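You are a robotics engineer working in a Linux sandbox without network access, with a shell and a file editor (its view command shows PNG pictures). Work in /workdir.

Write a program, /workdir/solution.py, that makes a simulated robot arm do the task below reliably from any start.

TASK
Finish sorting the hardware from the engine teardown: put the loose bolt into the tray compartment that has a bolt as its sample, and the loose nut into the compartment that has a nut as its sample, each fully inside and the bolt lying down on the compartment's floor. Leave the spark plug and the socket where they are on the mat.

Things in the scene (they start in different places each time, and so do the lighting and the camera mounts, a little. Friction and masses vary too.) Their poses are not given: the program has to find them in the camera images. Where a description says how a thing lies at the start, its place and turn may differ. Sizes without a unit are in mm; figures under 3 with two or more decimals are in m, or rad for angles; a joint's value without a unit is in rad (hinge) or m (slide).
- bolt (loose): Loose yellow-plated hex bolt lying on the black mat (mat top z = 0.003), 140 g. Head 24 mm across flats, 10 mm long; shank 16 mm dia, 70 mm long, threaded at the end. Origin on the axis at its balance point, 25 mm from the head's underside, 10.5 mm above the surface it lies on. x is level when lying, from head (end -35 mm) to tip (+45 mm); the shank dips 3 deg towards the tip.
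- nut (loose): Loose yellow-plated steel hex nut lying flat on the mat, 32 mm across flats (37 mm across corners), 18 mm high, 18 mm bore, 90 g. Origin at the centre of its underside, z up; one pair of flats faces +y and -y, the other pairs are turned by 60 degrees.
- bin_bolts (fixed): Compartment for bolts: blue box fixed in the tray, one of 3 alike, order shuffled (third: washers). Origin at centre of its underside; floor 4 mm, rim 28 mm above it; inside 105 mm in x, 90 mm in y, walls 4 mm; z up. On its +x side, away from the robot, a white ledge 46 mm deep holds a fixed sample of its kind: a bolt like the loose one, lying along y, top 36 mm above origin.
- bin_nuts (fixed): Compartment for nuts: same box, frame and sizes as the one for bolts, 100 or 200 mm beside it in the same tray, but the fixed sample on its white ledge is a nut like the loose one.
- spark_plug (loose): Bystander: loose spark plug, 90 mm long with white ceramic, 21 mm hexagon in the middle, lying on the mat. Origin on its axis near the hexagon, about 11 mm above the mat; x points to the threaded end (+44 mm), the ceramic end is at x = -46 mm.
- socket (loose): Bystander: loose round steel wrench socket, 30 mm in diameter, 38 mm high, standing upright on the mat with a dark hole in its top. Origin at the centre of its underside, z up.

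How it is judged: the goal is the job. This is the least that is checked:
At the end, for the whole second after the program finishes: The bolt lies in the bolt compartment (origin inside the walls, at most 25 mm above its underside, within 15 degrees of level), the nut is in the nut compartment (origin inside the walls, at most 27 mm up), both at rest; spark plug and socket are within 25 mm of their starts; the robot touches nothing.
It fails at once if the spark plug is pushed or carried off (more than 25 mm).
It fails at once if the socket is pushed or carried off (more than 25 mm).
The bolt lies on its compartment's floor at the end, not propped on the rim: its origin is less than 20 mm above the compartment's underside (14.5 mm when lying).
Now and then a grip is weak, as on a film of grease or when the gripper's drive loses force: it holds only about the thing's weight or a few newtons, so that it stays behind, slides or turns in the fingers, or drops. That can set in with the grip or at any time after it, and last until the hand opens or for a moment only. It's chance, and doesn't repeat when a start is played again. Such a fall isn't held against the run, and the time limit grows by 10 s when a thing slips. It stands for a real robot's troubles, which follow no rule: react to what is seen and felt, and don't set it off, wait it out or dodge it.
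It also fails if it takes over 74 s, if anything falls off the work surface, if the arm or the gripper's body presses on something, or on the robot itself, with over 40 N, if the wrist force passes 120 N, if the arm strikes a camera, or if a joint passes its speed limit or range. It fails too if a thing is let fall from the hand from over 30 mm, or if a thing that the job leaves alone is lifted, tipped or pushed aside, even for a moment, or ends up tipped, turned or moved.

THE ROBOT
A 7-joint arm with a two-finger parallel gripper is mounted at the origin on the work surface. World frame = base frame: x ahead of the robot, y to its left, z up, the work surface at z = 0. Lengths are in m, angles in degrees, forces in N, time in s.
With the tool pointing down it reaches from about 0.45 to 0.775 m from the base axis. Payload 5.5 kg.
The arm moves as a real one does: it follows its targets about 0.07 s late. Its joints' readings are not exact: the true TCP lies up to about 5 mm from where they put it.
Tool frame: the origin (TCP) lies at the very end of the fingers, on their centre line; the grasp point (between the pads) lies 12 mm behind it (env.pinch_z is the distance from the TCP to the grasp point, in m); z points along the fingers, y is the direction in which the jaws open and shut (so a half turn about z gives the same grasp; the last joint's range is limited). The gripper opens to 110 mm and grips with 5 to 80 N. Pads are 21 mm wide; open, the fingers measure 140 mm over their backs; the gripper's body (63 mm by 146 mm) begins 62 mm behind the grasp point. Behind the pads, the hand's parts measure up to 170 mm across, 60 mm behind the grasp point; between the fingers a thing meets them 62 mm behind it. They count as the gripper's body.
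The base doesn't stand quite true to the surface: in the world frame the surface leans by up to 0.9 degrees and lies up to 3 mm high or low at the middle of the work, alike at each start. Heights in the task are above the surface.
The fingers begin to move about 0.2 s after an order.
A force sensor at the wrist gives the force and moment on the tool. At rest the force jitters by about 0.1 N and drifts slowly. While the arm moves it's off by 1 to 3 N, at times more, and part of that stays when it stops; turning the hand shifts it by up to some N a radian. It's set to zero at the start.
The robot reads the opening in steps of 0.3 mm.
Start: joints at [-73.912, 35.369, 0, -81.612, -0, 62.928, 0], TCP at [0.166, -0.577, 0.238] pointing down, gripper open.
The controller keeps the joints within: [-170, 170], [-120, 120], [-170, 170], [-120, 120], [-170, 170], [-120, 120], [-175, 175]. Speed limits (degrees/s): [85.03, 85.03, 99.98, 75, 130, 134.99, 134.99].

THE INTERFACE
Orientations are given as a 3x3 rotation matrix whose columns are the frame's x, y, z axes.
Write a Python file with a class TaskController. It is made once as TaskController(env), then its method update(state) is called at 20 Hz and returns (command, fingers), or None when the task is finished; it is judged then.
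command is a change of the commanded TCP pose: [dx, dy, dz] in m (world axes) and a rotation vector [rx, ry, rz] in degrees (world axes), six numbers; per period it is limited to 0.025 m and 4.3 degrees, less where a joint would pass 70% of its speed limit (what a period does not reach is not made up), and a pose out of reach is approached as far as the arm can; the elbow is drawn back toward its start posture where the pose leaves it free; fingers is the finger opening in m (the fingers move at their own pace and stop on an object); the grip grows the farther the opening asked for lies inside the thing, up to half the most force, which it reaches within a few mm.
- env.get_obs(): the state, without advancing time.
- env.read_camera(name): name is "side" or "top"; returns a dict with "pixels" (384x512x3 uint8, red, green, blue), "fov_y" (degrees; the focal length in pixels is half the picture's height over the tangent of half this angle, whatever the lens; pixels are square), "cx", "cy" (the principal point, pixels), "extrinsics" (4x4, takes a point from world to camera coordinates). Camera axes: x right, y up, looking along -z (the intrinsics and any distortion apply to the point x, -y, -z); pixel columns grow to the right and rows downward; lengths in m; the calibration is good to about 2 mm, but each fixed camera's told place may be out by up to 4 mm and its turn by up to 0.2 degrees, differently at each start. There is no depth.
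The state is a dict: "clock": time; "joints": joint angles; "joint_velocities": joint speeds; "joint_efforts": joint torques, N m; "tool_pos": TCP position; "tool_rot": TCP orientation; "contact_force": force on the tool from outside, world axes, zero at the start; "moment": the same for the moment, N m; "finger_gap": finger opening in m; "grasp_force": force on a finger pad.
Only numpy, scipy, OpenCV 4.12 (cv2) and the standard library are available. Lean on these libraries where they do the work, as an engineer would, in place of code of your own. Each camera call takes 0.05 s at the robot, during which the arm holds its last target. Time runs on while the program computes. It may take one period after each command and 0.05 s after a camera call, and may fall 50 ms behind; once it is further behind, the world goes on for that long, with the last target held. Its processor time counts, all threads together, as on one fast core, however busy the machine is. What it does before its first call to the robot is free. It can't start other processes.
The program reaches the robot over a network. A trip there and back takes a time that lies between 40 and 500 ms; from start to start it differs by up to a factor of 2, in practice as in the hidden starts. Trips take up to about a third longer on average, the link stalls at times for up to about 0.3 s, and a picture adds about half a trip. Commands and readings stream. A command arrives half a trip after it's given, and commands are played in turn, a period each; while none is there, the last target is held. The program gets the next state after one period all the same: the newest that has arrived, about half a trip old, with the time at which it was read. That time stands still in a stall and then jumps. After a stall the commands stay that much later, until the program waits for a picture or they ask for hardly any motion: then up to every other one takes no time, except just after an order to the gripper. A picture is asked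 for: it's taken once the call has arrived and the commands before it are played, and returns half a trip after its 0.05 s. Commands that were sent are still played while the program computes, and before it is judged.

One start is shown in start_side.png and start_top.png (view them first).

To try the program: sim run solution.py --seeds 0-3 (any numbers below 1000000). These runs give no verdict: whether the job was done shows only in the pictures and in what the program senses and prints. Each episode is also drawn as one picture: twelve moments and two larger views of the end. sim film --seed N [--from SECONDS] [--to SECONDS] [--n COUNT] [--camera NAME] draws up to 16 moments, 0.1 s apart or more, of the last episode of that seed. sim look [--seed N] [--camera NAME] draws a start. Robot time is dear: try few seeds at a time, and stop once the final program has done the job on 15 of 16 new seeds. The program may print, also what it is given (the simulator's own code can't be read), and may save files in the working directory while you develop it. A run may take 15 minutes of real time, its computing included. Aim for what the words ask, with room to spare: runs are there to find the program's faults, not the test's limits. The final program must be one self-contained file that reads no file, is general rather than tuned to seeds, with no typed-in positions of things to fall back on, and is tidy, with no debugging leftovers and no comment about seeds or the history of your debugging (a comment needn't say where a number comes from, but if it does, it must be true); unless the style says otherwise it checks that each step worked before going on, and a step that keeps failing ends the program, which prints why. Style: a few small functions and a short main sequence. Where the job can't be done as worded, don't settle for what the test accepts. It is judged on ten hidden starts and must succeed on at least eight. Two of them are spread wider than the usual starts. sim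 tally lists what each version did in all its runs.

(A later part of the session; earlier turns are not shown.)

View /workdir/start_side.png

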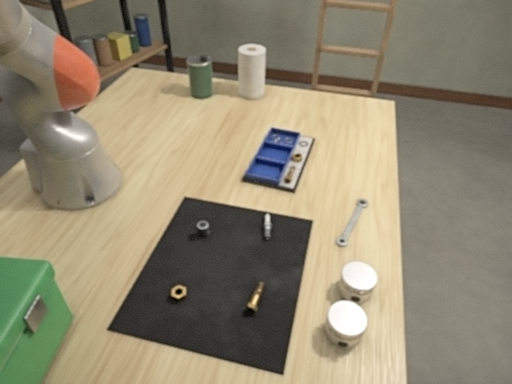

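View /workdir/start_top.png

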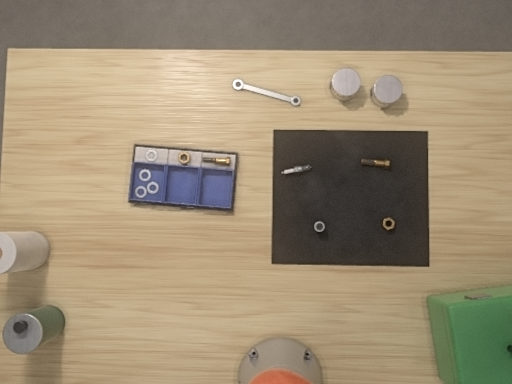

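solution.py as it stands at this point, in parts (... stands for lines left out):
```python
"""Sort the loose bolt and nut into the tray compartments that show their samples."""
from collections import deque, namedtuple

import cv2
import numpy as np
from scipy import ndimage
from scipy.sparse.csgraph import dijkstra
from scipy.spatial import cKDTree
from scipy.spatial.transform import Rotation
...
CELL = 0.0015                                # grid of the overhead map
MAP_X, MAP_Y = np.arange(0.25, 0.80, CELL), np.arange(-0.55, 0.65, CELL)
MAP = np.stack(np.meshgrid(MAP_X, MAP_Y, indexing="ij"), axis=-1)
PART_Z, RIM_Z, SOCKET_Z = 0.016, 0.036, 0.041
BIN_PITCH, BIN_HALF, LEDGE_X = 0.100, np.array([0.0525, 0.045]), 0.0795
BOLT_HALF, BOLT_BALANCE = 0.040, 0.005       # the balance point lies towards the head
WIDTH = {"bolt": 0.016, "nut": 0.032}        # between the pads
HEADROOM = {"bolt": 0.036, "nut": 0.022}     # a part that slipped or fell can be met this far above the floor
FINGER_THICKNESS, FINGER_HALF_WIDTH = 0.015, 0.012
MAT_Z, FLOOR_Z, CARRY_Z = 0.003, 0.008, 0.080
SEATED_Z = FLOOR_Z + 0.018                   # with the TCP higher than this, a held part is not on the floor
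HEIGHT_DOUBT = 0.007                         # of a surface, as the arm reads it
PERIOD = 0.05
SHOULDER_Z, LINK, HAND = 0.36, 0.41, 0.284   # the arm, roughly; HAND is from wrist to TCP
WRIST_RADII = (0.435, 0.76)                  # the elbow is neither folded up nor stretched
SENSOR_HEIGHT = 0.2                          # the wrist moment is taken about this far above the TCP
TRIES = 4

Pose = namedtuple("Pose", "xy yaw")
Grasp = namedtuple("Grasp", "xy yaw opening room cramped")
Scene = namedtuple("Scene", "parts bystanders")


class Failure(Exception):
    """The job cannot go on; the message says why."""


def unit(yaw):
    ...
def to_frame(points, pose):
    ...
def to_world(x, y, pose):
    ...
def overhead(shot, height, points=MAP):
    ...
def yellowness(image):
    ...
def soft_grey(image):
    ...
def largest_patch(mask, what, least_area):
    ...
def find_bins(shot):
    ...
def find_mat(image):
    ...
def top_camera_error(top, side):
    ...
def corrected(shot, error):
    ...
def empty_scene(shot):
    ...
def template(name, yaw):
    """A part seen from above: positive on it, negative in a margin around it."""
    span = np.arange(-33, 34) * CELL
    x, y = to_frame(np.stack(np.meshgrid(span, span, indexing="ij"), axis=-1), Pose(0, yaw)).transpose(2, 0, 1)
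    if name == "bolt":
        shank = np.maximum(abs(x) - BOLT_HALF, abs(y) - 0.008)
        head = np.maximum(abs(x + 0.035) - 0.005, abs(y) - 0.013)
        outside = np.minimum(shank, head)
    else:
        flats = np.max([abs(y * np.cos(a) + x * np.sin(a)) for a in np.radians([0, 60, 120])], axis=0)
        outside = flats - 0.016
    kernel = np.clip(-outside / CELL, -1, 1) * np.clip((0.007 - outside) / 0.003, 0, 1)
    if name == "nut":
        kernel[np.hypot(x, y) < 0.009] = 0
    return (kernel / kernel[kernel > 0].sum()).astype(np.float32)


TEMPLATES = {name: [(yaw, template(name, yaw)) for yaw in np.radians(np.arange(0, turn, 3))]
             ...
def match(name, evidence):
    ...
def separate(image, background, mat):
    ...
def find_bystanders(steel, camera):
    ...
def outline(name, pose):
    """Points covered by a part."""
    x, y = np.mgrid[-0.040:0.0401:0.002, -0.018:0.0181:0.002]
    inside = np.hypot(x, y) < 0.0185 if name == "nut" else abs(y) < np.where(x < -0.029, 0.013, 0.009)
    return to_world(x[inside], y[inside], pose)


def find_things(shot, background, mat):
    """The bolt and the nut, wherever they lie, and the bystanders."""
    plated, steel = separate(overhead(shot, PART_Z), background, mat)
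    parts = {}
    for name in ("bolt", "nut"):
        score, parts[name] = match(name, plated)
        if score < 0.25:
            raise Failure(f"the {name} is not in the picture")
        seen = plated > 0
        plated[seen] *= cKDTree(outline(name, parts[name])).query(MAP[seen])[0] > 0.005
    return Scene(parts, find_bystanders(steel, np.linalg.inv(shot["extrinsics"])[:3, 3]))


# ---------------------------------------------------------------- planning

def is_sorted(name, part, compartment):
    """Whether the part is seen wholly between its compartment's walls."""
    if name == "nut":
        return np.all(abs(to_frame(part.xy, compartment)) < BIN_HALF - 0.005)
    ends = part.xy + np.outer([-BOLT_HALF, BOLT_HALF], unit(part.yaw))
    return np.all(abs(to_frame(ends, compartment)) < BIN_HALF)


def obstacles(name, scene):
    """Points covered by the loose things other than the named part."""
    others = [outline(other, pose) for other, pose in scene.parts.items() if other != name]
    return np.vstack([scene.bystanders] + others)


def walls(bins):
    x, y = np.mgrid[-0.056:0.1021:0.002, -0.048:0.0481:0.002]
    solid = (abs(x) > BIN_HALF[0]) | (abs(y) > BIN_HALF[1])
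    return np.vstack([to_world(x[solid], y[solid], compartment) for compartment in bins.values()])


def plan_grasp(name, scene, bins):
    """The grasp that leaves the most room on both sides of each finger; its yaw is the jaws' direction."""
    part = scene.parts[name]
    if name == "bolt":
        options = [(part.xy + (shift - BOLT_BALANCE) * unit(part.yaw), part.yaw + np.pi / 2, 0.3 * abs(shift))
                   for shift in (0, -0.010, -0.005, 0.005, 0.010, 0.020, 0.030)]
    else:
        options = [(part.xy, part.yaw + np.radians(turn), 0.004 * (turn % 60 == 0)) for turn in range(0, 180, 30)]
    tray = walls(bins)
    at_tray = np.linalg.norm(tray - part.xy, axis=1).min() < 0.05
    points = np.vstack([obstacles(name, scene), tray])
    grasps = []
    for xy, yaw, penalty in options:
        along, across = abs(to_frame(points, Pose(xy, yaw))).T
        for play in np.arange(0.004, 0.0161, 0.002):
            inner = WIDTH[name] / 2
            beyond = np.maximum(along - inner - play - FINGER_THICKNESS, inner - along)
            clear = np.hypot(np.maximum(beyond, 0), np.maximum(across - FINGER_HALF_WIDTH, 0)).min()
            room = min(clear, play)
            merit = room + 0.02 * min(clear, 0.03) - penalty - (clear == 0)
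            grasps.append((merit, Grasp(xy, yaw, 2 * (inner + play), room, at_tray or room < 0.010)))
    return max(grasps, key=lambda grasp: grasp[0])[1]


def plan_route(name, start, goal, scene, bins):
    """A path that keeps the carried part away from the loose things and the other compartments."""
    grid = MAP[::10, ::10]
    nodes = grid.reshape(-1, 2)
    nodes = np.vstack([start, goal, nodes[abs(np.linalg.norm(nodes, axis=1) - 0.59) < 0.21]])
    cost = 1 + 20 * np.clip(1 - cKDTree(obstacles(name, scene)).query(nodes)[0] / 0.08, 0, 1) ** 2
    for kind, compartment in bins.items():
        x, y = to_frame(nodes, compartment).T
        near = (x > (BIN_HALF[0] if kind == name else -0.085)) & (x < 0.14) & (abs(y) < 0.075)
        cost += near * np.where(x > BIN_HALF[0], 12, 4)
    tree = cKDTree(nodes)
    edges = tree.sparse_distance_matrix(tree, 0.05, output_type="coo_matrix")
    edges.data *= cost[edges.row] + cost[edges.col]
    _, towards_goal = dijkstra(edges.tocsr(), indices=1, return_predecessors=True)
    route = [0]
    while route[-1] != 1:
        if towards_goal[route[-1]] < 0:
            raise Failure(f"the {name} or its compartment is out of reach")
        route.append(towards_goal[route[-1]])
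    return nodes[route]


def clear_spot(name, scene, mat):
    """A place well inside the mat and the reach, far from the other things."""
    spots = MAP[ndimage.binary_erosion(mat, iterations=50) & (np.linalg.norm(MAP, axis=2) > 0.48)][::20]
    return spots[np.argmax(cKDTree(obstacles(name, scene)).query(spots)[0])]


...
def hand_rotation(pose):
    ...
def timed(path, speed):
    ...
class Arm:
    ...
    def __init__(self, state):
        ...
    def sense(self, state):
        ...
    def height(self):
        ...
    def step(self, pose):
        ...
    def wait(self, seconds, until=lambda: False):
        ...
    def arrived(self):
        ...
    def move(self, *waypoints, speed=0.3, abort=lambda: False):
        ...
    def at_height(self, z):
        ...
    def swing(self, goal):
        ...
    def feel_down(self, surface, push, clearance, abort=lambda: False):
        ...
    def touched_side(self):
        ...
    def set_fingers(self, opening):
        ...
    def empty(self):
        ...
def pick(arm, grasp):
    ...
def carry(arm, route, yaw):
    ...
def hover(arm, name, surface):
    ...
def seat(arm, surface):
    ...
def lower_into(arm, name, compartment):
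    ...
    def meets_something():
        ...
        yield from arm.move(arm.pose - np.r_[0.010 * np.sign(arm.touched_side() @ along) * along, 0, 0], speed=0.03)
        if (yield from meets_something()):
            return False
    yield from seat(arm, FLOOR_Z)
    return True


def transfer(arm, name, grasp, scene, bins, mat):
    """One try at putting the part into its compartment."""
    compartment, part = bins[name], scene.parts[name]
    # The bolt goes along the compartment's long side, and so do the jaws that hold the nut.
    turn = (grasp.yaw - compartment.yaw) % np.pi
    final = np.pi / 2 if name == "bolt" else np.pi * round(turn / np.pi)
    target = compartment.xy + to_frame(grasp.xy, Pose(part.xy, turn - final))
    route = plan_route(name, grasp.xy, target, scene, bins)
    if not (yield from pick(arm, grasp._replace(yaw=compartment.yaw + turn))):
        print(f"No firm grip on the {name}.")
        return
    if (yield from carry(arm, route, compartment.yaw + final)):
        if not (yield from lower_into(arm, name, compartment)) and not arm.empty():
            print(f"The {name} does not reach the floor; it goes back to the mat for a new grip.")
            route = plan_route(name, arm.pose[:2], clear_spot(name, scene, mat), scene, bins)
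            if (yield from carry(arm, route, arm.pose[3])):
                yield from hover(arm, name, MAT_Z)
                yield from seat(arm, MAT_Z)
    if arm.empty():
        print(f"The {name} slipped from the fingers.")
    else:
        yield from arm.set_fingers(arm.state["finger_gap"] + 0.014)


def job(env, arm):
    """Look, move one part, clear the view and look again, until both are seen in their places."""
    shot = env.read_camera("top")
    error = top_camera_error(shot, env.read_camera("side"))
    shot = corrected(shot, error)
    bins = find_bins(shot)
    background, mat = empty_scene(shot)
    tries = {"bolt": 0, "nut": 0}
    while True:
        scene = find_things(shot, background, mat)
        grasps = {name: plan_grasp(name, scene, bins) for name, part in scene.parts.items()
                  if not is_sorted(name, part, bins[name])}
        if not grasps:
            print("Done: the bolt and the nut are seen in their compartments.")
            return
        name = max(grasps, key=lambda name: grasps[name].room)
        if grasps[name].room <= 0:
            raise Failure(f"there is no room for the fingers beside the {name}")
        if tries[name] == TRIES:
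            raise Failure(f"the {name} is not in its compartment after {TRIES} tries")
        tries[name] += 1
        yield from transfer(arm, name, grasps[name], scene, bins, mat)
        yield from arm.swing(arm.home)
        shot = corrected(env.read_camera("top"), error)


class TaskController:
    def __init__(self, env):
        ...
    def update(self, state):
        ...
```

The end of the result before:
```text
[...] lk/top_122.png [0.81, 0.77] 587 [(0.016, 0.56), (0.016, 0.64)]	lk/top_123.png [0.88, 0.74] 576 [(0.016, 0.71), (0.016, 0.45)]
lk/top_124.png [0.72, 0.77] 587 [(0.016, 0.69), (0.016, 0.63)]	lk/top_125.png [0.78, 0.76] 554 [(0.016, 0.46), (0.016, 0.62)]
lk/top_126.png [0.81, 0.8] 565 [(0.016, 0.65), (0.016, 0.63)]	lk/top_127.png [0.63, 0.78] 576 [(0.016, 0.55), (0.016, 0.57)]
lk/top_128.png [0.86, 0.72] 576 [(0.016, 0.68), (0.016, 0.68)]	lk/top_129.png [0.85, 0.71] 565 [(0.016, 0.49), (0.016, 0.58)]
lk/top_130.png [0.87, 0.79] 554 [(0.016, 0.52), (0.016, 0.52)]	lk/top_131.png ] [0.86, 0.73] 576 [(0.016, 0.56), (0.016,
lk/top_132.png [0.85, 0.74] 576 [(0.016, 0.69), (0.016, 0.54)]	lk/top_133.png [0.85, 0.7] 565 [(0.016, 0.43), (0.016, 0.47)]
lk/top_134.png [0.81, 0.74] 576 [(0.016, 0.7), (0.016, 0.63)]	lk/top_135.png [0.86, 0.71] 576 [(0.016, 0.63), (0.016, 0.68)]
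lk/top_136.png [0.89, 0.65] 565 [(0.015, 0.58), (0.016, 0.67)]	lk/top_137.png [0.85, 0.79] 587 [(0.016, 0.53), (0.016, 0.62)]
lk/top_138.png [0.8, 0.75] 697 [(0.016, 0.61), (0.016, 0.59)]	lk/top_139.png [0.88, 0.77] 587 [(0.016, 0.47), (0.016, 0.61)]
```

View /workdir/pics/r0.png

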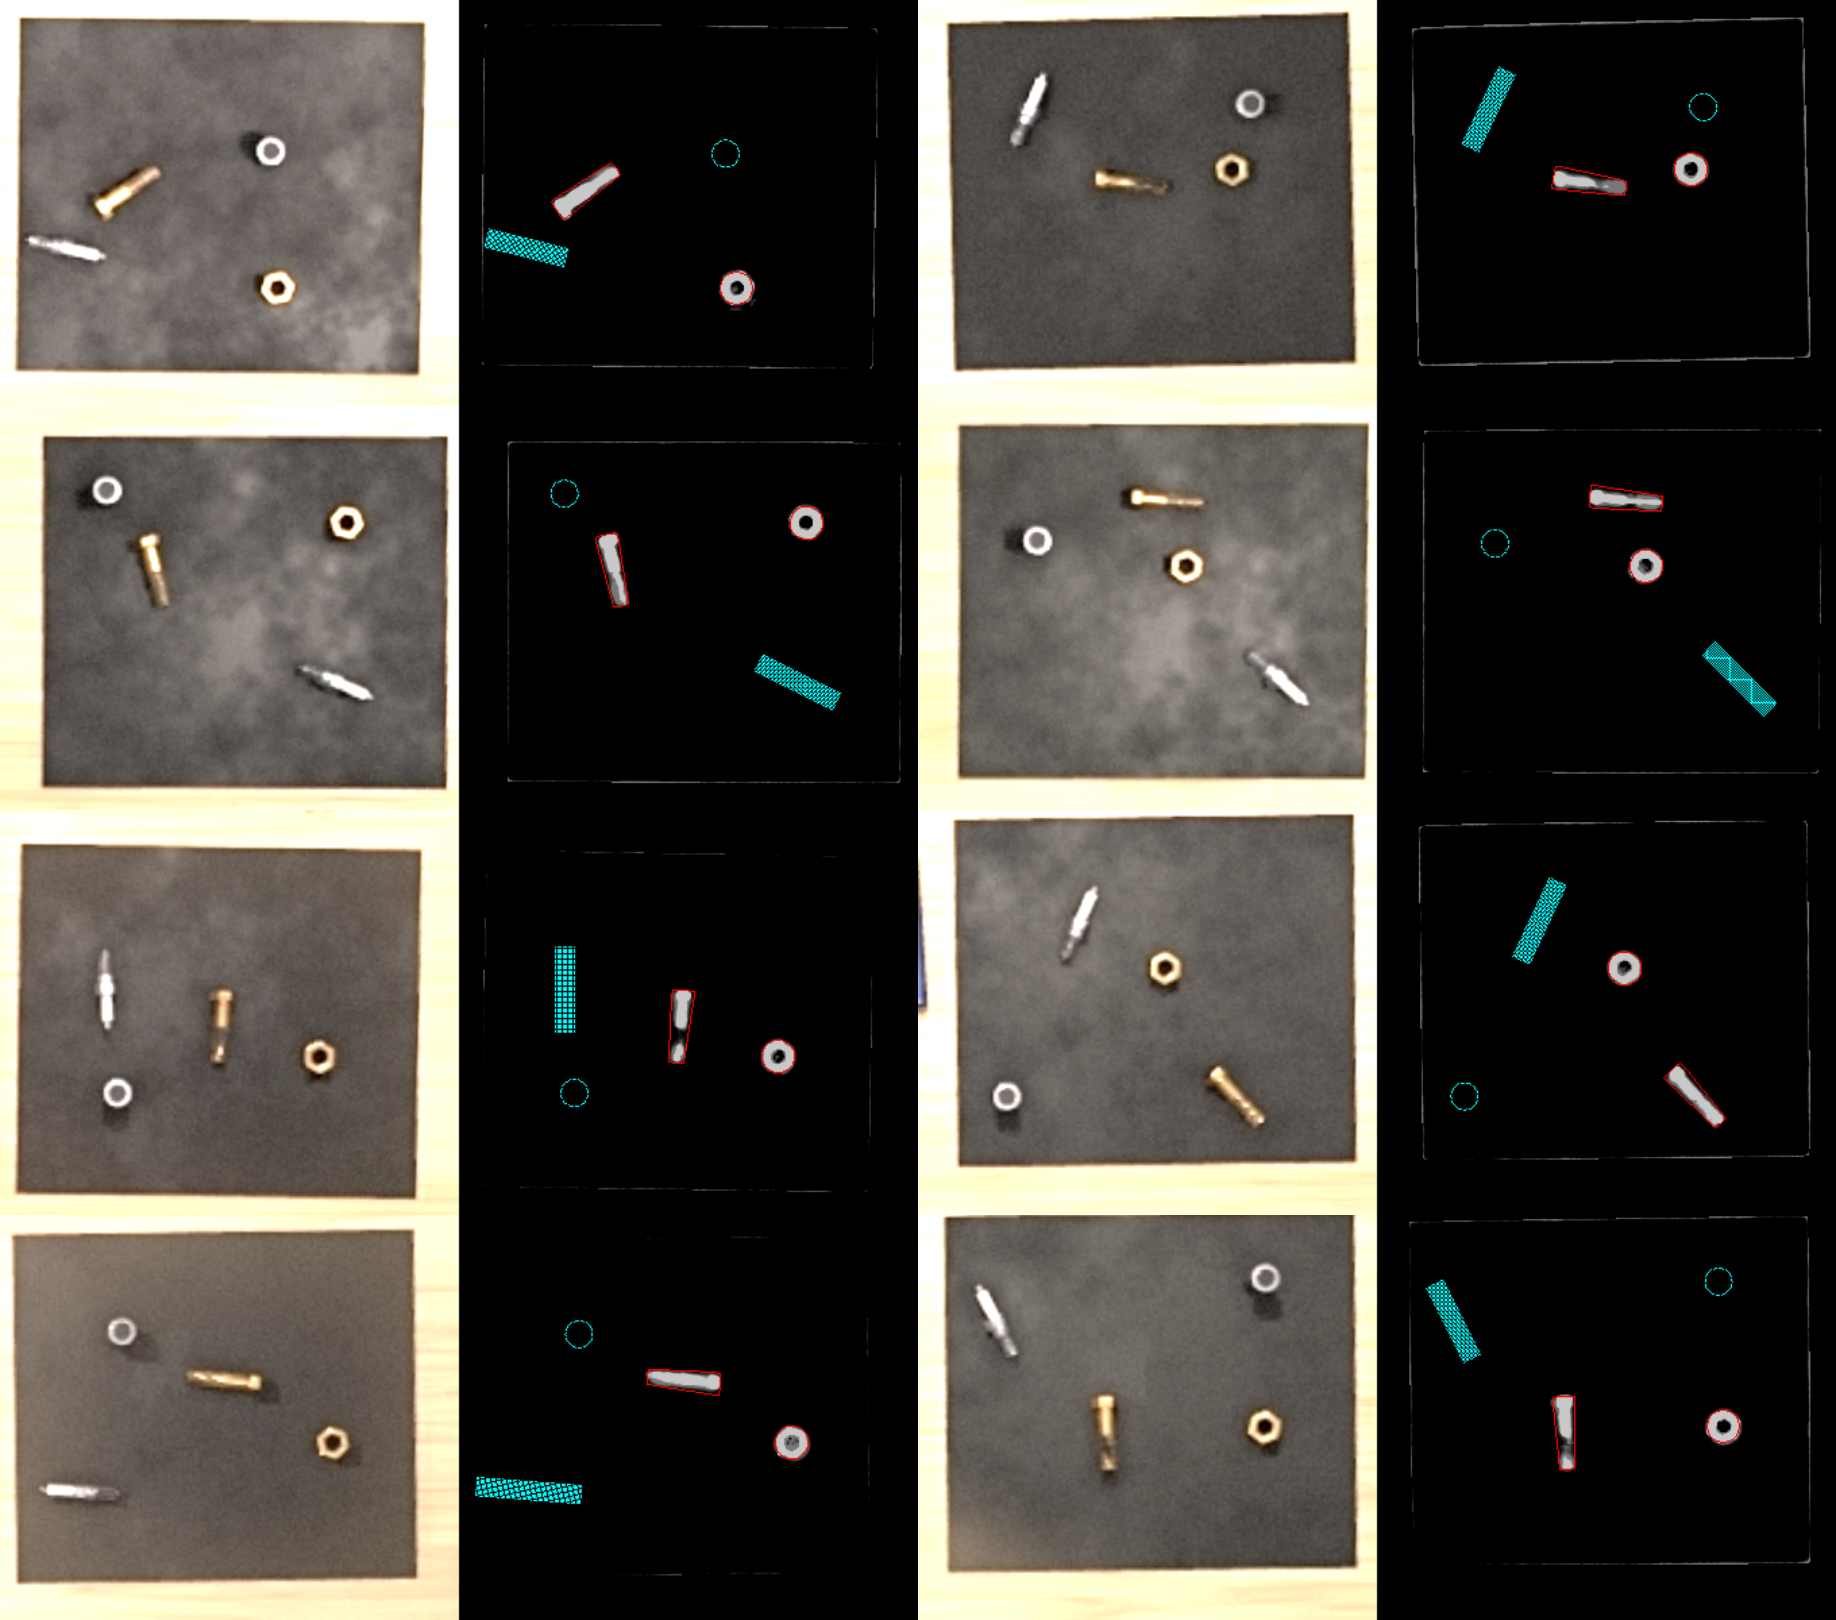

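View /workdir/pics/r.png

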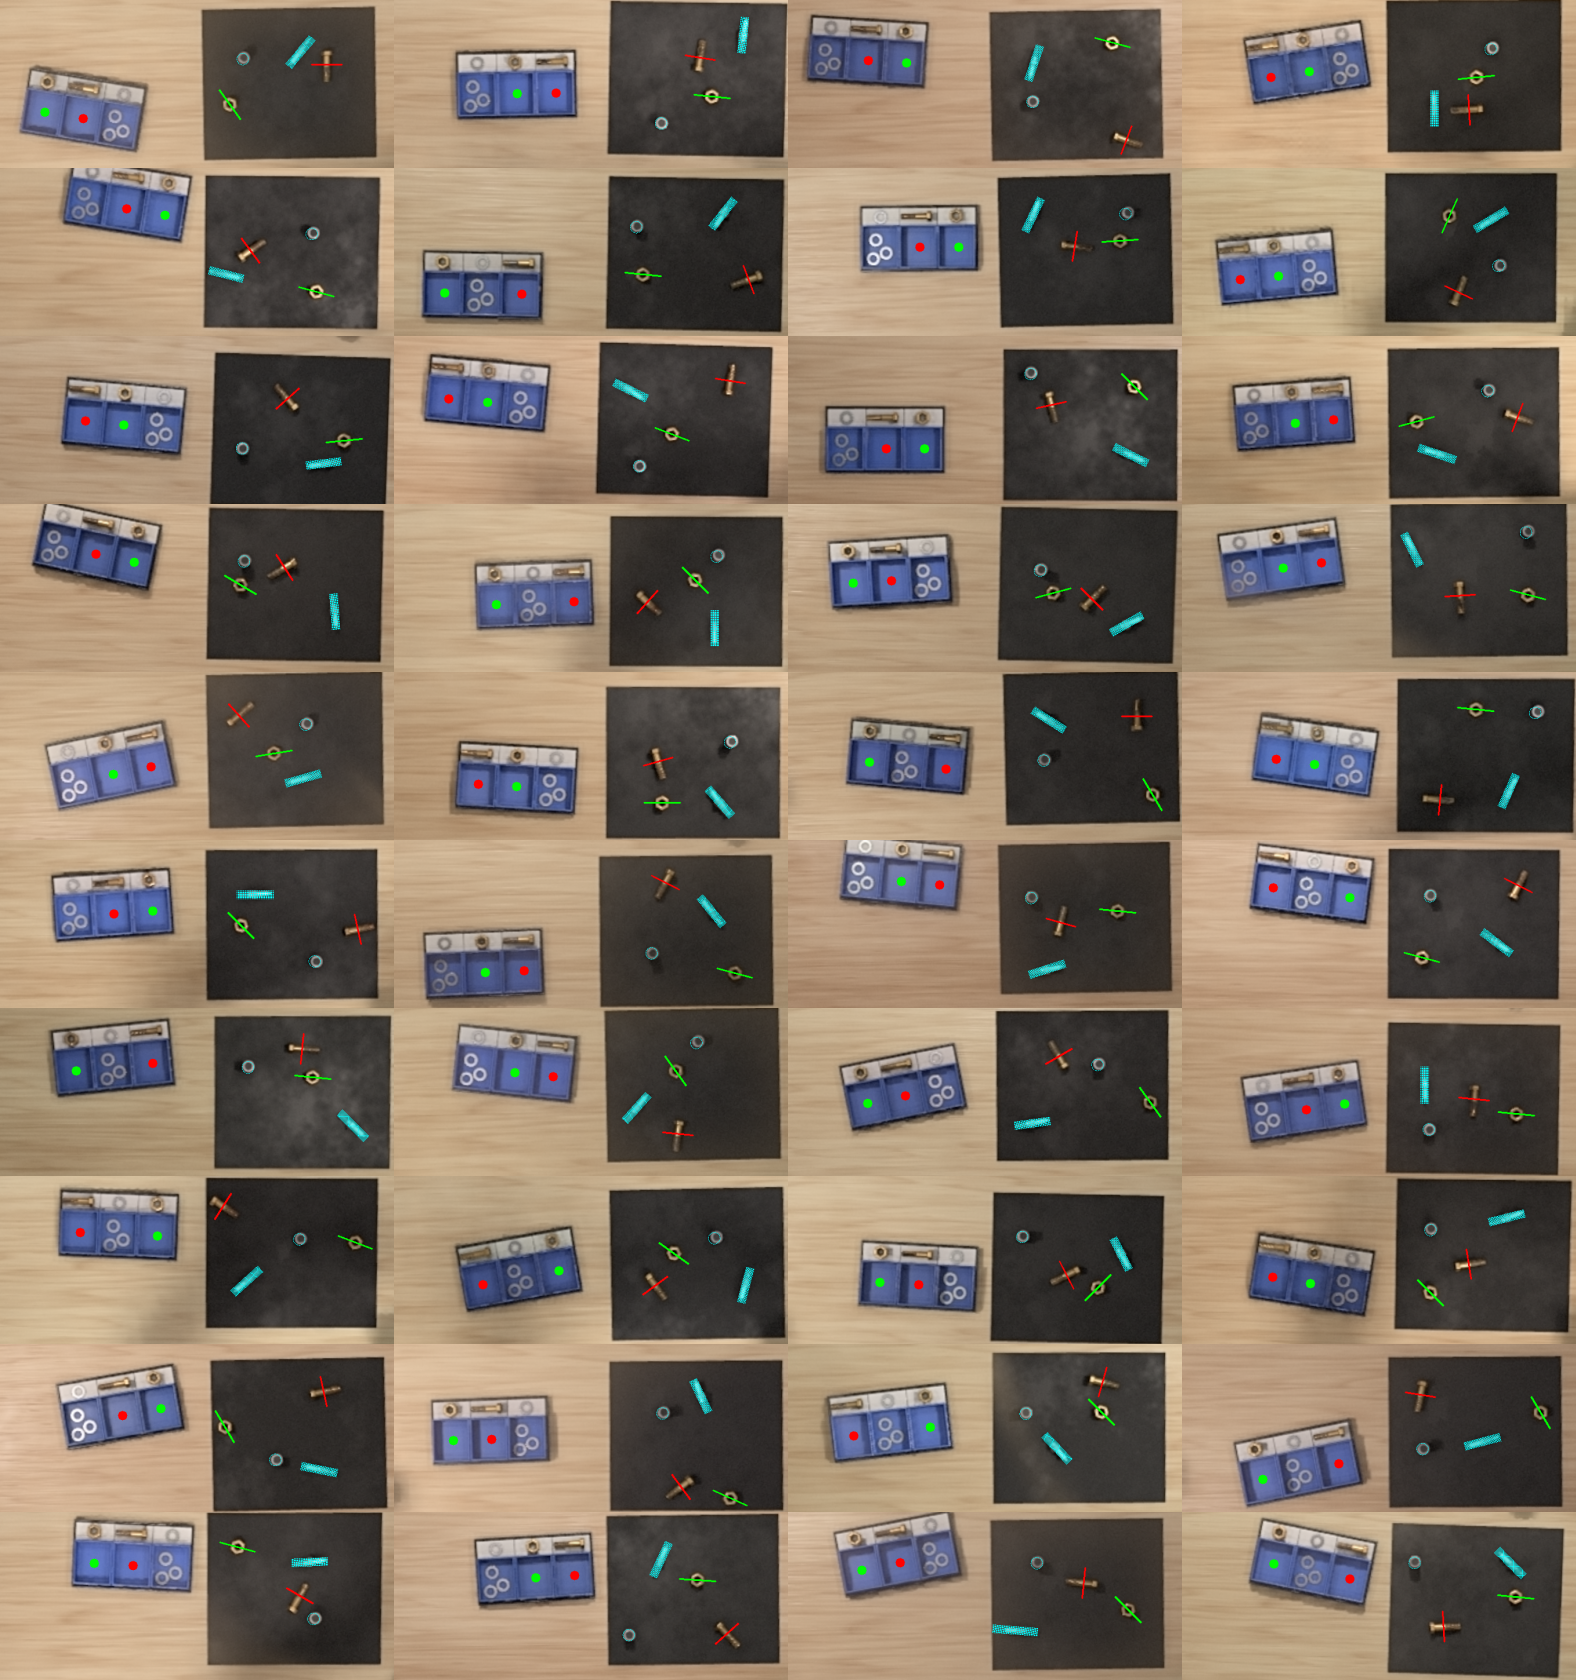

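```bash
cd /workdir; python3 - <<'E'
import re
s=open('solution.py').read()
def rep(a,b,n=1):
    global s
    assert s.count(a)==n,(a,s.count(a))
    s=s.replace(a,b)
def between(a,b,new):
    global s
    i=s.index(a);j=s.index(b,i) if b else len(s)
    s=s[:i]+new+s[j:]
between('"""Sort the','Pose = named','''"""Sort the loose bolt and nut into the tray compartments that hold their samples.

The arm stands clear while the top camera looks. It then moves one part, finding the heights
by touch, and looks again; a part that was lost on the way is fetched from where it lies.
Lengths are in m, angles in rad, forces in N.
"""
from collections import deque, namedtuple

import cv2
import numpy as np
from scipy import ndimage
from scipy.sparse.csgraph import dijkstra
from scipy.spatial import cKDTree
from scipy.spatial.transform import Rotation

# The overhead map: pictures are resampled on this grid over the arm's side of the bench.
CELL = 0.0015
MAP = np.mgrid[0.25:0.80:CELL, -0.55:0.65:CELL].transpose(1, 2, 0)

# Sizes of the things.
BIN_PITCH, BIN_HALF, LEDGE_X = 0.100, np.array([0.0525, 0.045]), 0.0795
BOLT_HALF, BOLT_BALANCE = 0.040, 0.005      # the balance point lies towards the head
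WIDTH = {"bolt": 0.016, "nut": 0.032}       # between the pads

# Heights.
MAT_Z, FLOOR_Z, PART_Z, RIM_Z, SOCKET_Z, CARRY_Z = 0.003, 0.008, 0.016, 0.036, 0.041, 0.080
SEATED_Z = FLOOR_Z + 0.018                  # with the TCP above this, a held part is not on the floor
HEADROOM = {"bolt": 0.036, "nut": 0.022}    # a part that slipped can be met this much too early
HEIGHT_DOUBT = 0.007                        # of any surface, as the arm reads it

# The robot.
PERIOD = 0.05
FINGER_THICKNESS, FINGER_HALF_WIDTH = 0.015, 0.012
SHOULDER_Z, LINK, HAND = 0.36, 0.41, 0.284  # roughly; HAND is from the wrist to the TCP
WRIST_RADII = (0.435, 0.77)                 # between these the elbow is neither folded nor stretched
SENSOR_HEIGHT = 0.2                         # the moment is taken about this far above the TCP

TRIES = 4

''')
rep('Scene = namedtuple("Scene", "parts bystanders")','Bench = namedtuple("Bench", "camera_error bins background mat bystanders")')
between("def find_things","# ---------------------------------------------------------------- planning",'''def survey(top, side):
    """Everything that stays put during the job."""
    error = top_camera_error(top, side)
    shot = corrected(top, error)
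    background, mat = empty_scene(shot)
    _, steel = separate(overhead(shot, PART_Z), background, mat)
    bystanders = find_bystanders(steel, np.linalg.inv(shot["extrinsics"])[:3, 3])
    return Bench(error, find_bins(shot), background, mat, bystanders)


def find_parts(top, bench):
    """Poses of the bolt (its middle, x towards the tip) and the nut, wherever they lie."""
    plated, _ = separate(overhead(corrected(top, bench.camera_error), PART_Z), bench.background, bench.mat)
    parts = {}
    for name in ("bolt", "nut"):
        score, parts[name] = match(name, plated)
        if score < 0.25:
            raise Failure(f"the {name} is not in the picture")
        seen = plated > 0
        plated[seen] *= cKDTree(outline(name, parts[name])).query(MAP[seen])[0] > 0.005
    return parts


''')
rep("def obstacles(name, scene)","def obstacles(name, parts, bench)")
rep("obstacles(name, scene)","obstacles(name, parts, bench)",3)
rep("scene, bins, mat)","parts, bench)",2)
rep("clear_spot(name, scene, mat)","clear_spot(name, parts, bench)",2)
s=s.replace("scene, bins)","parts, bench)").replace("scene.parts","parts").replace("scene.bystanders","bench.bystanders")
rep("tray = walls(bins)","tray = walls(bench.bins)")
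rep("in bins.items()","in bench.bins.items()")
rep("binary_erosion(mat, iterations=50)","binary_erosion(bench.mat, iterations=50)")
rep("compartment, part = bins[name]","compartment, part = bench.bins[name]")
between('    shot = env.read_camera("top")\n    error','        grasps = {','''    top = env.read_camera("top")
    bench = survey(top, env.read_camera("side"))
    tries = {"bolt": 0, "nut": 0}
    while True:
        parts = find_parts(top, bench)
''')
rep("is_sorted(name, part, bins[name])","is_sorted(name, part, bench.bins[name])")
rep('shot = corrected(env.read_camera("top"), error)','top = env.read_camera("top")')
rep("""    span = np.arange(-33, 34) * CELL
    x, y = to_frame(np.stack(np.meshgrid(span, span, indexing="ij"), axis=-1), Pose(0, yaw)).transpose(2, 0, 1)
""","""    x, y = to_frame(CELL * np.mgrid[-33:34, -33:34].transpose(1, 2, 0), Pose(0, yaw)).transpose(2, 0, 1)
""")
rep("""    grid = MAP[::10, ::10]
    nodes = grid.reshape(-1, 2)
""","""    nodes = MAP[::10, ::10].reshape(-1, 2)
""")
open('solution.py','w').write(s)
E
(cat solution.py; echo SIDE=False; cat hooks.py) > dev.py; sed -n 40,600p solution.py; python3 - <<'E'
import pickle,time
from solution import *
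D=pickle.load(open('/workdir/d/p0.pkl','rb'));t=time.process_time();b=survey(D['top'],D['side']);p=find_parts(D['top'],b);print(time.process_time()-t)
g=plan_grasp('nut',p,b);print(g,plan_route('nut',g.xy,b.bins['nut'].xy,p,b).shape,clear_spot('bolt',p,b))
E
```

```text
Pose = namedtuple("Pose", "xy yaw")
Grasp = namedtuple("Grasp", "xy yaw opening room cramped")
Bench = namedtuple("Bench", "camera_error bins background mat bystanders")


class Failure(Exception):
    """The job cannot go on; the message says why."""


def unit(yaw):
    return np.array([np.cos(yaw), np.sin(yaw)])


def to_frame(points, pose):
    """World xy points in the frame of a pose."""
    return (points - pose.xy) @ np.array([unit(pose.yaw), unit(pose.yaw + np.pi / 2)]).T


def to_world(x, y, pose):
    """World xy points from coordinates in the frame of a pose."""
    return pose.xy + x[..., None] * unit(pose.yaw) + y[..., None] * unit(pose.yaw + np.pi / 2)


# ---------------------------------------------------------------- vision

def overhead(shot, height, points=MAP):
    """The picture's colours at xy points of a level plane."""
    world_to_camera = np.asarray(shot["extrinsics"])
    pixels = shot["pixels"]
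    focal = len(pixels) / 2 / np.tan(np.radians(shot["fov_y"]) / 2)
    lens = np.array([[focal, 0, -shot["cx"]], [0, -focal, -shot["cy"]], [0, 0, -1]])
    plane = world_to_camera[:3] @ np.array([[1, 0, 0], [0, 1, 0], [0, 0, height], [0, 0, 1]])
    uv = cv2.perspectiveTransform(points.astype(np.float32), lens @ plane)
    return cv2.remap(pixels.astype(np.float32), uv, None, cv2.INTER_LINEAR, borderValue=(255, 255, 255))


def yellowness(image):
    return image[..., 0] - image[..., 2]


def soft_grey(image):
    """Brightness, about as blurred as the camera's colours are."""
    return cv2.GaussianBlur(cv2.cvtColor(image, cv2.COLOR_RGB2GRAY), (0, 0), 3) + 0.1


def largest_patch(mask, what, least_area):
    """The convex hull of the mask's largest patch, as a mask."""
    outlines, _ = cv2.findContours(mask.astype(np.uint8), cv2.RETR_EXTERNAL, cv2.CHAIN_APPROX_SIMPLE)
    outline = max(outlines, key=cv2.contourArea, default=None)
    if outline is None or cv2.contourArea(outline) * CELL ** 2 < least_area:
        raise Failure(f"the {what} is not in the picture")
    return cv2.fillConvexPoly(np.zeros(mask.shape, np.uint8), cv2.convexHull(outline), 1) > 0


def find_bins(shot):
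    """Poses of the compartments by the sample on their ledges."""
    blue = largest_patch(yellowness(overhead(shot, RIM_Z)) < -20, "tray", 0.02)
    centre, size, angle = cv2.minAreaRect(MAP[blue].astype(np.float32))
    if abs(max(size) - 0.298) > 0.02 or abs(min(size) - 0.113) > 0.02:
        raise Failure("the blue patch does not have the tray's size")
    yaw = np.radians((angle + 90 * (size[0] > size[1]) + 90) % 180 - 90)
    bins = [Pose(centre + i * BIN_PITCH * unit(yaw + np.pi / 2), yaw) for i in (-1, 0, 1)]
    x, y = np.mgrid[-0.008:0.0081:0.002, -0.038:0.0381:0.002]
    ledges = [overhead(shot, RIM_Z, to_world(LEDGE_X + x, y, compartment)) for compartment in bins]
    # Bolt and nut are yellow, the washer is not; only the bolt darkens the ledge's ends.
    plating = [yellowness(ledge)[abs(y) < 0.02].mean() for ledge in ledges]
    ends = [ledge[abs(y) > 0.024, 2].mean() for ledge in ledges]
    washer, *plated = np.argsort(plating)
    bolt, nut = sorted(plated, key=lambda i: ends[i])
    if plating[plated[0]] < plating[washer] + 8 or ends[bolt] > 0.85 * ends[nut]:
        raise Failure("the samples on the ledges cannot be told apart")
    return {"bolt": bins[bolt], "nut": bins[nut], "washer": bins[washer]}


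def find_mat(image):
    red = cv2.GaussianBlur(image[..., 0], (0, 0), 1.5)
    dark = (red < 0.5 * np.median(red)) & (abs(yellowness(image)) < 25)
    return largest_patch(ndimage.binary_opening(dark, np.ones((9, 9))), "mat", 0.08)


def top_camera_error(top, side):
    """How far the top camera misplaces things, judged by where the two cameras see the mat."""
    centres = [cv2.minAreaRect(MAP[find_mat(overhead(shot, MAT_Z))].astype(np.float32))[0] for shot in (top, side)]
    difference = np.subtract(*centres)
    if np.linalg.norm(difference) > 0.035:
        raise Failure("the two cameras disagree about the mat")
    return 0.65 * difference                 # the side camera is nearer, so it counts for more


def corrected(shot, error):
    shift = np.eye(4)
    shift[:2, 3] = error
    return {**shot, "extrinsics": shot["extrinsics"] @ shift}


def empty_scene(shot):
    """The overhead map with everything on the mat painted out, and the mat's mask."""
    image = overhead(shot, PART_Z)
    mat = ndimage.binary_erosion(find_mat(image), iterations=3)
    red, bare = cv2.GaussianBlur(image[..., 0], (0, 0), 1.5), mat
    for _ in range(3):
        weight = bare.astype(np.float32)
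        colour = cv2.blur(image * weight[..., None], (51, 51)) / (cv2.blur(weight, (51, 51))[..., None] + 1e-4)
        bare = mat & ~ndimage.binary_dilation(red > colour[..., 0] + 20, iterations=3)
    return np.where(mat[..., None], colour, image), mat


def template(name, yaw):
    """A part seen from above: positive on it, negative in a margin around it."""
    x, y = to_frame(CELL * np.mgrid[-33:34, -33:34].transpose(1, 2, 0), Pose(0, yaw)).transpose(2, 0, 1)
    if name == "bolt":
        shank = np.maximum(abs(x) - BOLT_HALF, abs(y) - 0.008)
        head = np.maximum(abs(x + 0.035) - 0.005, abs(y) - 0.013)
        outside = np.minimum(shank, head)
    else:
        flats = np.max([abs(y * np.cos(a) + x * np.sin(a)) for a in np.radians([0, 60, 120])], axis=0)
        outside = flats - 0.016
    kernel = np.clip(-outside / CELL, -1, 1) * np.clip((0.007 - outside) / 0.003, 0, 1)
    if name == "nut":
        kernel[np.hypot(x, y) < 0.009] = 0
    return (kernel / kernel[kernel > 0].sum()).astype(np.float32)


TEMPLATES = {name: [(yaw, template(name, yaw)) for yaw in np.radians(np.arange(0, turn, 3))]
             for name, turn in (("bolt", 360), ("nut", 60))}


def match(name, evidence):
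    """Score and pose of the part's best fit to the evidence map."""
    fits = [(0.0, None)]
    patches, _ = ndimage.label(cv2.blur(evidence, (15, 15)) > 0.2)
    padded = np.pad(evidence, 33)
    for rows, cols in ndimage.find_objects(patches):
        window = padded[rows.start:rows.stop + 66, cols.start:cols.stop + 66]
        for yaw, kernel in TEMPLATES[name]:
            _, score, _, (col, row) = cv2.minMaxLoc(cv2.matchTemplate(window, kernel, cv2.TM_CCORR))
            fits.append((score, Pose(MAP[rows.start + row, cols.start + col], yaw)))
    return max(fits, key=lambda fit: fit[0])


def separate(image, background, mat):
    """Maps of what is new in the image: evidence of yellow plating (0 to 1), and the brightness of bare steel."""
    change = image - background
    # Plating changes the tint of any ground, which a shadow does not; but colours are blurred.
    tint = yellowness(image) - yellowness(background) * soft_grey(image) / soft_grey(background)
    tinted = np.clip((tint / np.maximum(cv2.dilate(tint, np.ones((13, 13))), 11) - 0.4) / 0.3, 0, 1)
    # On the mat, brightness gives a sharp outline.
    bright = np.clip((change[..., 0] - 8) / 35, 0, 1)
    steel = yellowness(change) < 0.2 * cv2.GaussianBlur(np.maximum(change[..., 0], 0), (0, 0), 3) + 3
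    plated = np.where(mat, np.maximum(bright, 0.6 * tinted) * ~steel, tinted)
    return plated, cv2.blur(change[..., 0], (3, 3)) * (mat & steel)


def find_bystanders(steel, camera):
    """Points covered by the spark plug and the socket, the two brightest steel patches on the mat."""
    patches, count = ndimage.label(ndimage.binary_closing(steel > 18, iterations=2))
    if count < 2:
        raise Failure("the spark plug and the socket are not both in the picture")
    weights = ndimage.sum_labels(np.maximum(steel - 25, 0), patches, range(1, count + 1))
    covered = []
    for patch in np.argsort(weights)[-2:] + 1:
        centre, size, angle = cv2.minAreaRect(MAP[patches == patch].astype(np.float32))
        if max(size) > 0.042:
            # Either end of the plug may be too dark to see.
            half = max(0.090 - max(size) / 2, max(size) / 2)
            x, y = np.mgrid[-half:half + 0.001:0.002, -0.010:0.0101:0.002].reshape(2, -1)
            covered.append(to_world(x, y, Pose(centre, np.radians(angle + 90 * (size[0] < size[1])))))
        else:
            # What is seen of the socket is its top, above the map's plane.
            centre = centre + (camera[:2] - centre) * (SOCKET_Z - PART_Z) / (camera[2] - PART_Z)
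            covered.append(centre + 0.015 * unit(np.linspace(0, 2 * np.pi, 48)).T)
    return np.vstack(covered)


def outline(name, pose):
    """Points covered by a part."""
    x, y = np.mgrid[-0.040:0.0401:0.002, -0.018:0.0181:0.002]
    inside = np.hypot(x, y) < 0.0185 if name == "nut" else abs(y) < np.where(x < -0.029, 0.013, 0.009)
    return to_world(x[inside], y[inside], pose)


def survey(top, side):
    """Everything that stays put during the job."""
    error = top_camera_error(top, side)
    shot = corrected(top, error)
    background, mat = empty_scene(shot)
    _, steel = separate(overhead(shot, PART_Z), background, mat)
    bystanders = find_bystanders(steel, np.linalg.inv(shot["extrinsics"])[:3, 3])
    return Bench(error, find_bins(shot), background, mat, bystanders)


def find_parts(top, bench):
    """Poses of the bolt (its middle, x towards the tip) and the nut, wherever they lie."""
    plated, _ = separate(overhead(corrected(top, bench.camera_error), PART_Z), bench.background, bench.mat)
    parts = {}
    for name in ("bolt", "nut"):
        score, parts[name] = match(name, plated)
        if score < 0.25:
            raise Failure(f"the {name} is not in the picture")
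        seen = plated > 0
        plated[seen] *= cKDTree(outline(name, parts[name])).query(MAP[seen])[0] > 0.005
    return parts


# ---------------------------------------------------------------- planning

def is_sorted(name, part, compartment):
    """Whether the part is seen wholly between its compartment's walls."""
    if name == "nut":
        return np.all(abs(to_frame(part.xy, compartment)) < BIN_HALF - 0.005)
    ends = part.xy + np.outer([-BOLT_HALF, BOLT_HALF], unit(part.yaw))
    return np.all(abs(to_frame(ends, compartment)) < BIN_HALF)


def obstacles(name, parts, bench):
    """Points covered by the loose things other than the named part."""
    others = [outline(other, pose) for other, pose in parts.items() if other != name]
    return np.vstack([bench.bystanders] + others)


def walls(bins):
    x, y = np.mgrid[-0.056:0.1021:0.002, -0.048:0.0481:0.002]
    solid = (abs(x) > BIN_HALF[0]) | (abs(y) > BIN_HALF[1])
    return np.vstack([to_world(x[solid], y[solid], compartment) for compartment in bins.values()])


def plan_grasp(name, parts, bench):
    """The grasp that leaves the most room on both sides of each finger; its yaw is the jaws' direction."""
    part = parts[name]
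    if name == "bolt":
        options = [(part.xy + (shift - BOLT_BALANCE) * unit(part.yaw), part.yaw + np.pi / 2, 0.3 * abs(shift))
                   for shift in (0, -0.010, -0.005, 0.005, 0.010, 0.020, 0.030)]
    else:
        options = [(part.xy, part.yaw + np.radians(turn), 0.004 * (turn % 60 == 0)) for turn in range(0, 180, 30)]
    tray = walls(bench.bins)
    at_tray = np.linalg.norm(tray - part.xy, axis=1).min() < 0.05
    points = np.vstack([obstacles(name, parts, bench), tray])
    grasps = []
    for xy, yaw, penalty in options:
        along, across = abs(to_frame(points, Pose(xy, yaw))).T
        for play in np.arange(0.004, 0.0161, 0.002):
            inner = WIDTH[name] / 2
            beyond = np.maximum(along - inner - play - FINGER_THICKNESS, inner - along)
            clear = np.hypot(np.maximum(beyond, 0), np.maximum(across - FINGER_HALF_WIDTH, 0)).min()
            room = min(clear, play)
            merit = room + 0.02 * min(clear, 0.03) - penalty - (clear == 0)
            grasps.append((merit, Grasp(xy, yaw, 2 * (inner + play), room, at_tray or room < 0.010)))
    return max(grasps, key=lambda grasp: grasp[0])[1]


def plan_route(name, start, goal, parts, bench):
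    """A path that keeps the carried part away from the loose things and the other compartments."""
    nodes = MAP[::10, ::10].reshape(-1, 2)
    nodes = np.vstack([start, goal, nodes[abs(np.linalg.norm(nodes, axis=1) - 0.59) < 0.21]])
    cost = 1 + 20 * np.clip(1 - cKDTree(obstacles(name, parts, bench)).query(nodes)[0] / 0.08, 0, 1) ** 2
    for kind, compartment in bench.bins.items():
        x, y = to_frame(nodes, compartment).T
        near = (x > (BIN_HALF[0] if kind == name else -0.085)) & (x < 0.14) & (abs(y) < 0.075)
        cost += near * np.where(x > BIN_HALF[0], 12, 4)
    tree = cKDTree(nodes)
    edges = tree.sparse_distance_matrix(tree, 0.05, output_type="coo_matrix")
    edges.data *= cost[edges.row] + cost[edges.col]
    _, towards_goal = dijkstra(edges.tocsr(), indices=1, return_predecessors=True)
    route = [0]
    while route[-1] != 1:
        if towards_goal[route[-1]] < 0:
            raise Failure(f"the {name} or its compartment is out of reach")
        route.append(towards_goal[route[-1]])
    return nodes[route]


def clear_spot(name, parts, bench):
    """A place well inside the mat and the reach, far from the other things."""
    spots = MAP[ndimage.binary_erosion(bench.mat, iterations=50) & (np.linalg.norm(MAP, axis=2) > 0.48)][::20]
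    return spots[np.argmax(cKDTree(obstacles(name, parts, bench)).query(spots)[0])]


# ---------------------------------------------------------------- motion

def hand_rotation(pose):
    """The hand's orientation at (x, y, z, yaw): straight down, or leaning at the edges of the reach."""
    radius = np.hypot(*pose[:2])
    lean = np.arcsin((np.clip(radius, *WRIST_RADII) - radius) / HAND)
    down = Rotation.from_euler("yz", [np.pi, pose[3] - np.pi / 2])
    return Rotation.from_rotvec(lean * np.array([-pose[1], pose[0], 0]) / radius) * down


def timed(path, speed):
    """Poses one period apart along a path, with soft corners and within the joints' speeds."""
    path = np.vstack([np.linspace(a, b, 20) for a, b in zip(path, path[1:])])
    bearing = np.arctan2(path[:, 1], path[:, 0])
    wrist = np.hypot(np.clip(np.hypot(path[:, 0], path[:, 1]), *WRIST_RADII), path[:, 2] + HAND - SHOULDER_Z)
    elbow = 2 * np.arccos(wrist / (2 * LINK))
    angles = np.column_stack([bearing, elbow, path[:, 3], path[:, 3] - bearing])
    turning = abs(np.diff(angles, axis=0)) / np.radians([48, 40, 70, 75])
    moving = np.linalg.norm(np.diff(path[:, :3], axis=0), axis=1) / speed
    clock = np.r_[0, np.cumsum(np.maximum(moving, turning.max(axis=1)))]
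    ticks = np.arange(-3 * PERIOD, clock[-1] + 4 * PERIOD, PERIOD)
    poses = np.column_stack([np.interp(ticks, clock, column) for column in path.T])
    return ndimage.uniform_filter1d(poses, 7, axis=0, mode="nearest")


class Arm:
    """Motions as generators that yield one command per period. A pose is (x, y, z, yaw)."""

    def __init__(self, state):
        self.wrenches = deque(maxlen=20)
        self.sense(state)
        self.fingers = state["finger_gap"]
        self.pose = np.r_[state["tool_pos"], np.arctan2(state["tool_rot"][1, 1], state["tool_rot"][0, 1])]
        self.home = self.pose.copy()
        self.rotation = Rotation.from_matrix(state["tool_rot"])

    def sense(self, state):
        self.state = state
        self.wrenches.append(np.r_[state["contact_force"], state["moment"]])

    def height(self):
        return self.state["tool_pos"][2]

    def step(self, pose):
        rotation = hand_rotation(pose)
        command = np.r_[pose[:3] - self.pose[:3], (rotation * self.rotation.inv()).as_rotvec(degrees=True)]
        self.pose, self.rotation = np.array(pose), rotation
        yield command, self.fingers

    def wait(self, seconds, until=lambda: False):
        end = self.state["clock"] + seconds
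        while self.state["clock"] < end and not until():
            yield np.zeros(6), self.fingers

    def arrived(self):
        turn = (self.rotation * Rotation.from_matrix(self.state["tool_rot"]).inv()).magnitude()
        return np.linalg.norm(self.state["tool_pos"] - self.pose[:3]) < 0.0015 and turn < 0.02

    def move(self, *waypoints, speed=0.3, abort=lambda: False):
        """Follow the waypoints and make up for what the controller did not reach."""
        for _ in range(3):
            for pose in timed([self.pose, *waypoints], speed):
                if abort():
                    return
                yield from self.step(pose)
            yield from self.wait(1.0, self.arrived)
            if self.arrived():
                return
            self.pose[:3] = self.state["tool_pos"]
            self.rotation = Rotation.from_matrix(self.state["tool_rot"])
            waypoints, speed = waypoints[-1:], 0.05
        raise Failure(f"the arm does not reach {np.round(waypoints[-1][:3], 3)}")

    def at_height(self, z):
        return np.r_[self.pose[:2], z, self.pose[3]]

    def swing(self, goal):
        """Go up, around the base at the start's height, and down to the goal."""
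        ends = [(np.hypot(*p[:2]), np.arctan2(p[1], p[0]), p[3]) for p in (self.pose, goal)]
        arc = [np.r_[radius * unit(bearing), self.home[2], yaw] for radius, bearing, yaw in np.linspace(*ends, 12)]
        yield from self.move(*arc, goal, speed=0.45)

    def feel_down(self, surface, push, clearance, abort=lambda: False):
        """Lower the hand until it is pushed back, then back off. Returns whether it touched."""
        rest = np.median(self.wrenches, axis=0)[2]
        while self.state["contact_force"][2] - rest < push:
            if abort():
                return False
            if self.height() < surface - 3 * HEIGHT_DOUBT:
                raise Failure("the hand does not meet the surface")
            # Contact is stiff, about 45 N/mm: the target's lead over the newest reading bounds
            # the force, however late that reading is.
            lead = 0.0012 if self.height() < surface + HEIGHT_DOUBT else 0.0022
            yield from self.step(self.at_height(max(self.pose[2] - lead / 3, self.height() - lead)))
        yield from self.step(self.at_height(self.height() + clearance))
        yield from self.wait(0.3)
        return True

    def touched_side(self):
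        """The level direction from the TCP to the touch that was just felt."""
        load = np.array(self.wrenches) - np.median(self.wrenches, axis=0)
        fx, fy, _, mx, my, _ = np.maximum(load[:, 2], 0) @ load
        return np.array([-my - SENSOR_HEIGHT * fx, mx - SENSOR_HEIGHT * fy])

    def set_fingers(self, opening):
        """Order an opening and wait until the fingers have moved and stopped."""
        before, self.fingers = self.state["finger_gap"], opening
        yield from self.wait(1.5, lambda: abs(self.state["finger_gap"] - before) > 0.002)
        while abs(self.state["finger_gap"] - before) > 0.0005:
            before = self.state["finger_gap"]
            yield from self.wait(0.15)

    def empty(self):
        return self.state["finger_gap"] < 0.010


# ---------------------------------------------------------------- the job

def pick(arm, grasp):
    """Grip the part with the fingertips just above what it lies on. Returns whether the grip is firm."""
    arm.fingers = grasp.opening
    highest = RIM_Z if grasp.cramped else MAT_Z
    yield from arm.swing(np.r_[grasp.xy, highest + HEIGHT_DOUBT, grasp.yaw])
    yield from arm.feel_down(FLOOR_Z if grasp.cramped else MAT_Z, push=5.0, clearance=0.002)
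    for _ in range(2):
        yield from arm.set_fingers(0.0)
        if not arm.empty() and arm.state["grasp_force"] > 10:
            return True
        yield from arm.set_fingers(grasp.opening)
    return False


def carry(arm, route, yaw):
    """Lift the part and take it along the route, turning it to the yaw. Returns whether it is still held."""
    yield from arm.move(arm.at_height(CARRY_Z), speed=0.12)
    yaws = np.linspace(arm.pose[3], yaw, len(route))
    yield from arm.move(*[np.r_[xy, CARRY_Z, turn] for xy, turn in zip(route, yaws)], speed=0.25, abort=arm.empty)
    return not arm.empty()


def hover(arm, name, surface):
    yield from arm.move(arm.at_height(surface + HEADROOM[name] + HEIGHT_DOUBT), abort=arm.empty)


def seat(arm, surface):
    yield from arm.feel_down(surface + 0.002, push=5.0, clearance=0.0008, abort=arm.empty)


def lower_into(arm, name, compartment):
    """Lower the part into the compartment. Returns whether it reached the floor."""
    def meets_something():
        return arm.feel_down(FLOOR_Z, push=2.5, clearance=0.003,
                             abort=lambda: arm.empty() or arm.height() < SEATED_Z)

    yield from hover(arm, name, FLOOR_Z)
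    if (yield from meets_something()):
        # An end may rest on the rim: move away from it. If that does not help, the part hangs askew.
        along = unit(compartment.yaw)
        yield from arm.move(arm.pose - np.r_[0.010 * np.sign(arm.touched_side() @ along) * along, 0, 0], speed=0.03)
        if (yield from meets_something()):
            return False
    yield from seat(arm, FLOOR_Z)
    return True


def transfer(arm, name, grasp, parts, bench):
    """One try at putting the part into its compartment."""
    compartment, part = bench.bins[name], parts[name]
    # The bolt goes along the compartment's long side, and so do the jaws that hold the nut.
    turn = (grasp.yaw - compartment.yaw) % np.pi
    final = np.pi / 2 if name == "bolt" else np.pi * round(turn / np.pi)
    target = compartment.xy + to_frame(grasp.xy, Pose(part.xy, turn - final))
    route = plan_route(name, grasp.xy, target, parts, bench)
    if not (yield from pick(arm, grasp._replace(yaw=compartment.yaw + turn))):
        print(f"No firm grip on the {name}.")
        return
    if (yield from carry(arm, route, compartment.yaw + final)):
        if not (yield from lower_into(arm, name, compartment)) and not arm.empty():
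            print(f"The {name} does not reach the floor; it goes back to the mat for a new grip.")
            route = plan_route(name, arm.pose[:2], clear_spot(name, parts, bench), parts, bench)
            if (yield from carry(arm, route, arm.pose[3])):
                yield from hover(arm, name, MAT_Z)
                yield from seat(arm, MAT_Z)
    if arm.empty():
        print(f"The {name} slipped from the fingers.")
    else:
        yield from arm.set_fingers(arm.state["finger_gap"] + 0.014)


def job(env, arm):
    """Look, move one part, clear the view and look again, until both are seen in their places."""
    top = env.read_camera("top")
    bench = survey(top, env.read_camera("side"))
    tries = {"bolt": 0, "nut": 0}
    while True:
        parts = find_parts(top, bench)
        grasps = {name: plan_grasp(name, parts, bench) for name, part in parts.items()
                  if not is_sorted(name, part, bench.bins[name])}
        if not grasps:
            print("Done: the bolt and the nut are seen in their compartments.")
            return
        name = max(grasps, key=lambda name: grasps[name].room)
        if grasps[name].room <= 0:
            raise Failure(f"there is no room for the fingers beside the {name}")
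        if tries[name] == TRIES:
            raise Failure(f"the {name} is not in its compartment after {TRIES} tries")
        tries[name] += 1
        yield from transfer(arm, name, grasps[name], parts, bench)
        yield from arm.swing(arm.home)
        top = env.read_camera("top")


class TaskController:
    def __init__(self, env):
        self.arm = Arm(env.get_obs())
        self.steps = job(env, self.arm)

    def update(self, state):
        self.arm.sense(state)
        try:
            return next(self.steps, None)
        except Failure as failure:
            print(f"Stopped: {failure}.")
            return None
0.3943353359999999
Grasp(xy=array([ 0.535 , -0.1735]), yaw=np.float64(0.7853981633974483), opening=np.float64(0.064), room=np.float64(0.016), cramped=np.False_) (25, 2) [ 0.415  -0.3445]
```

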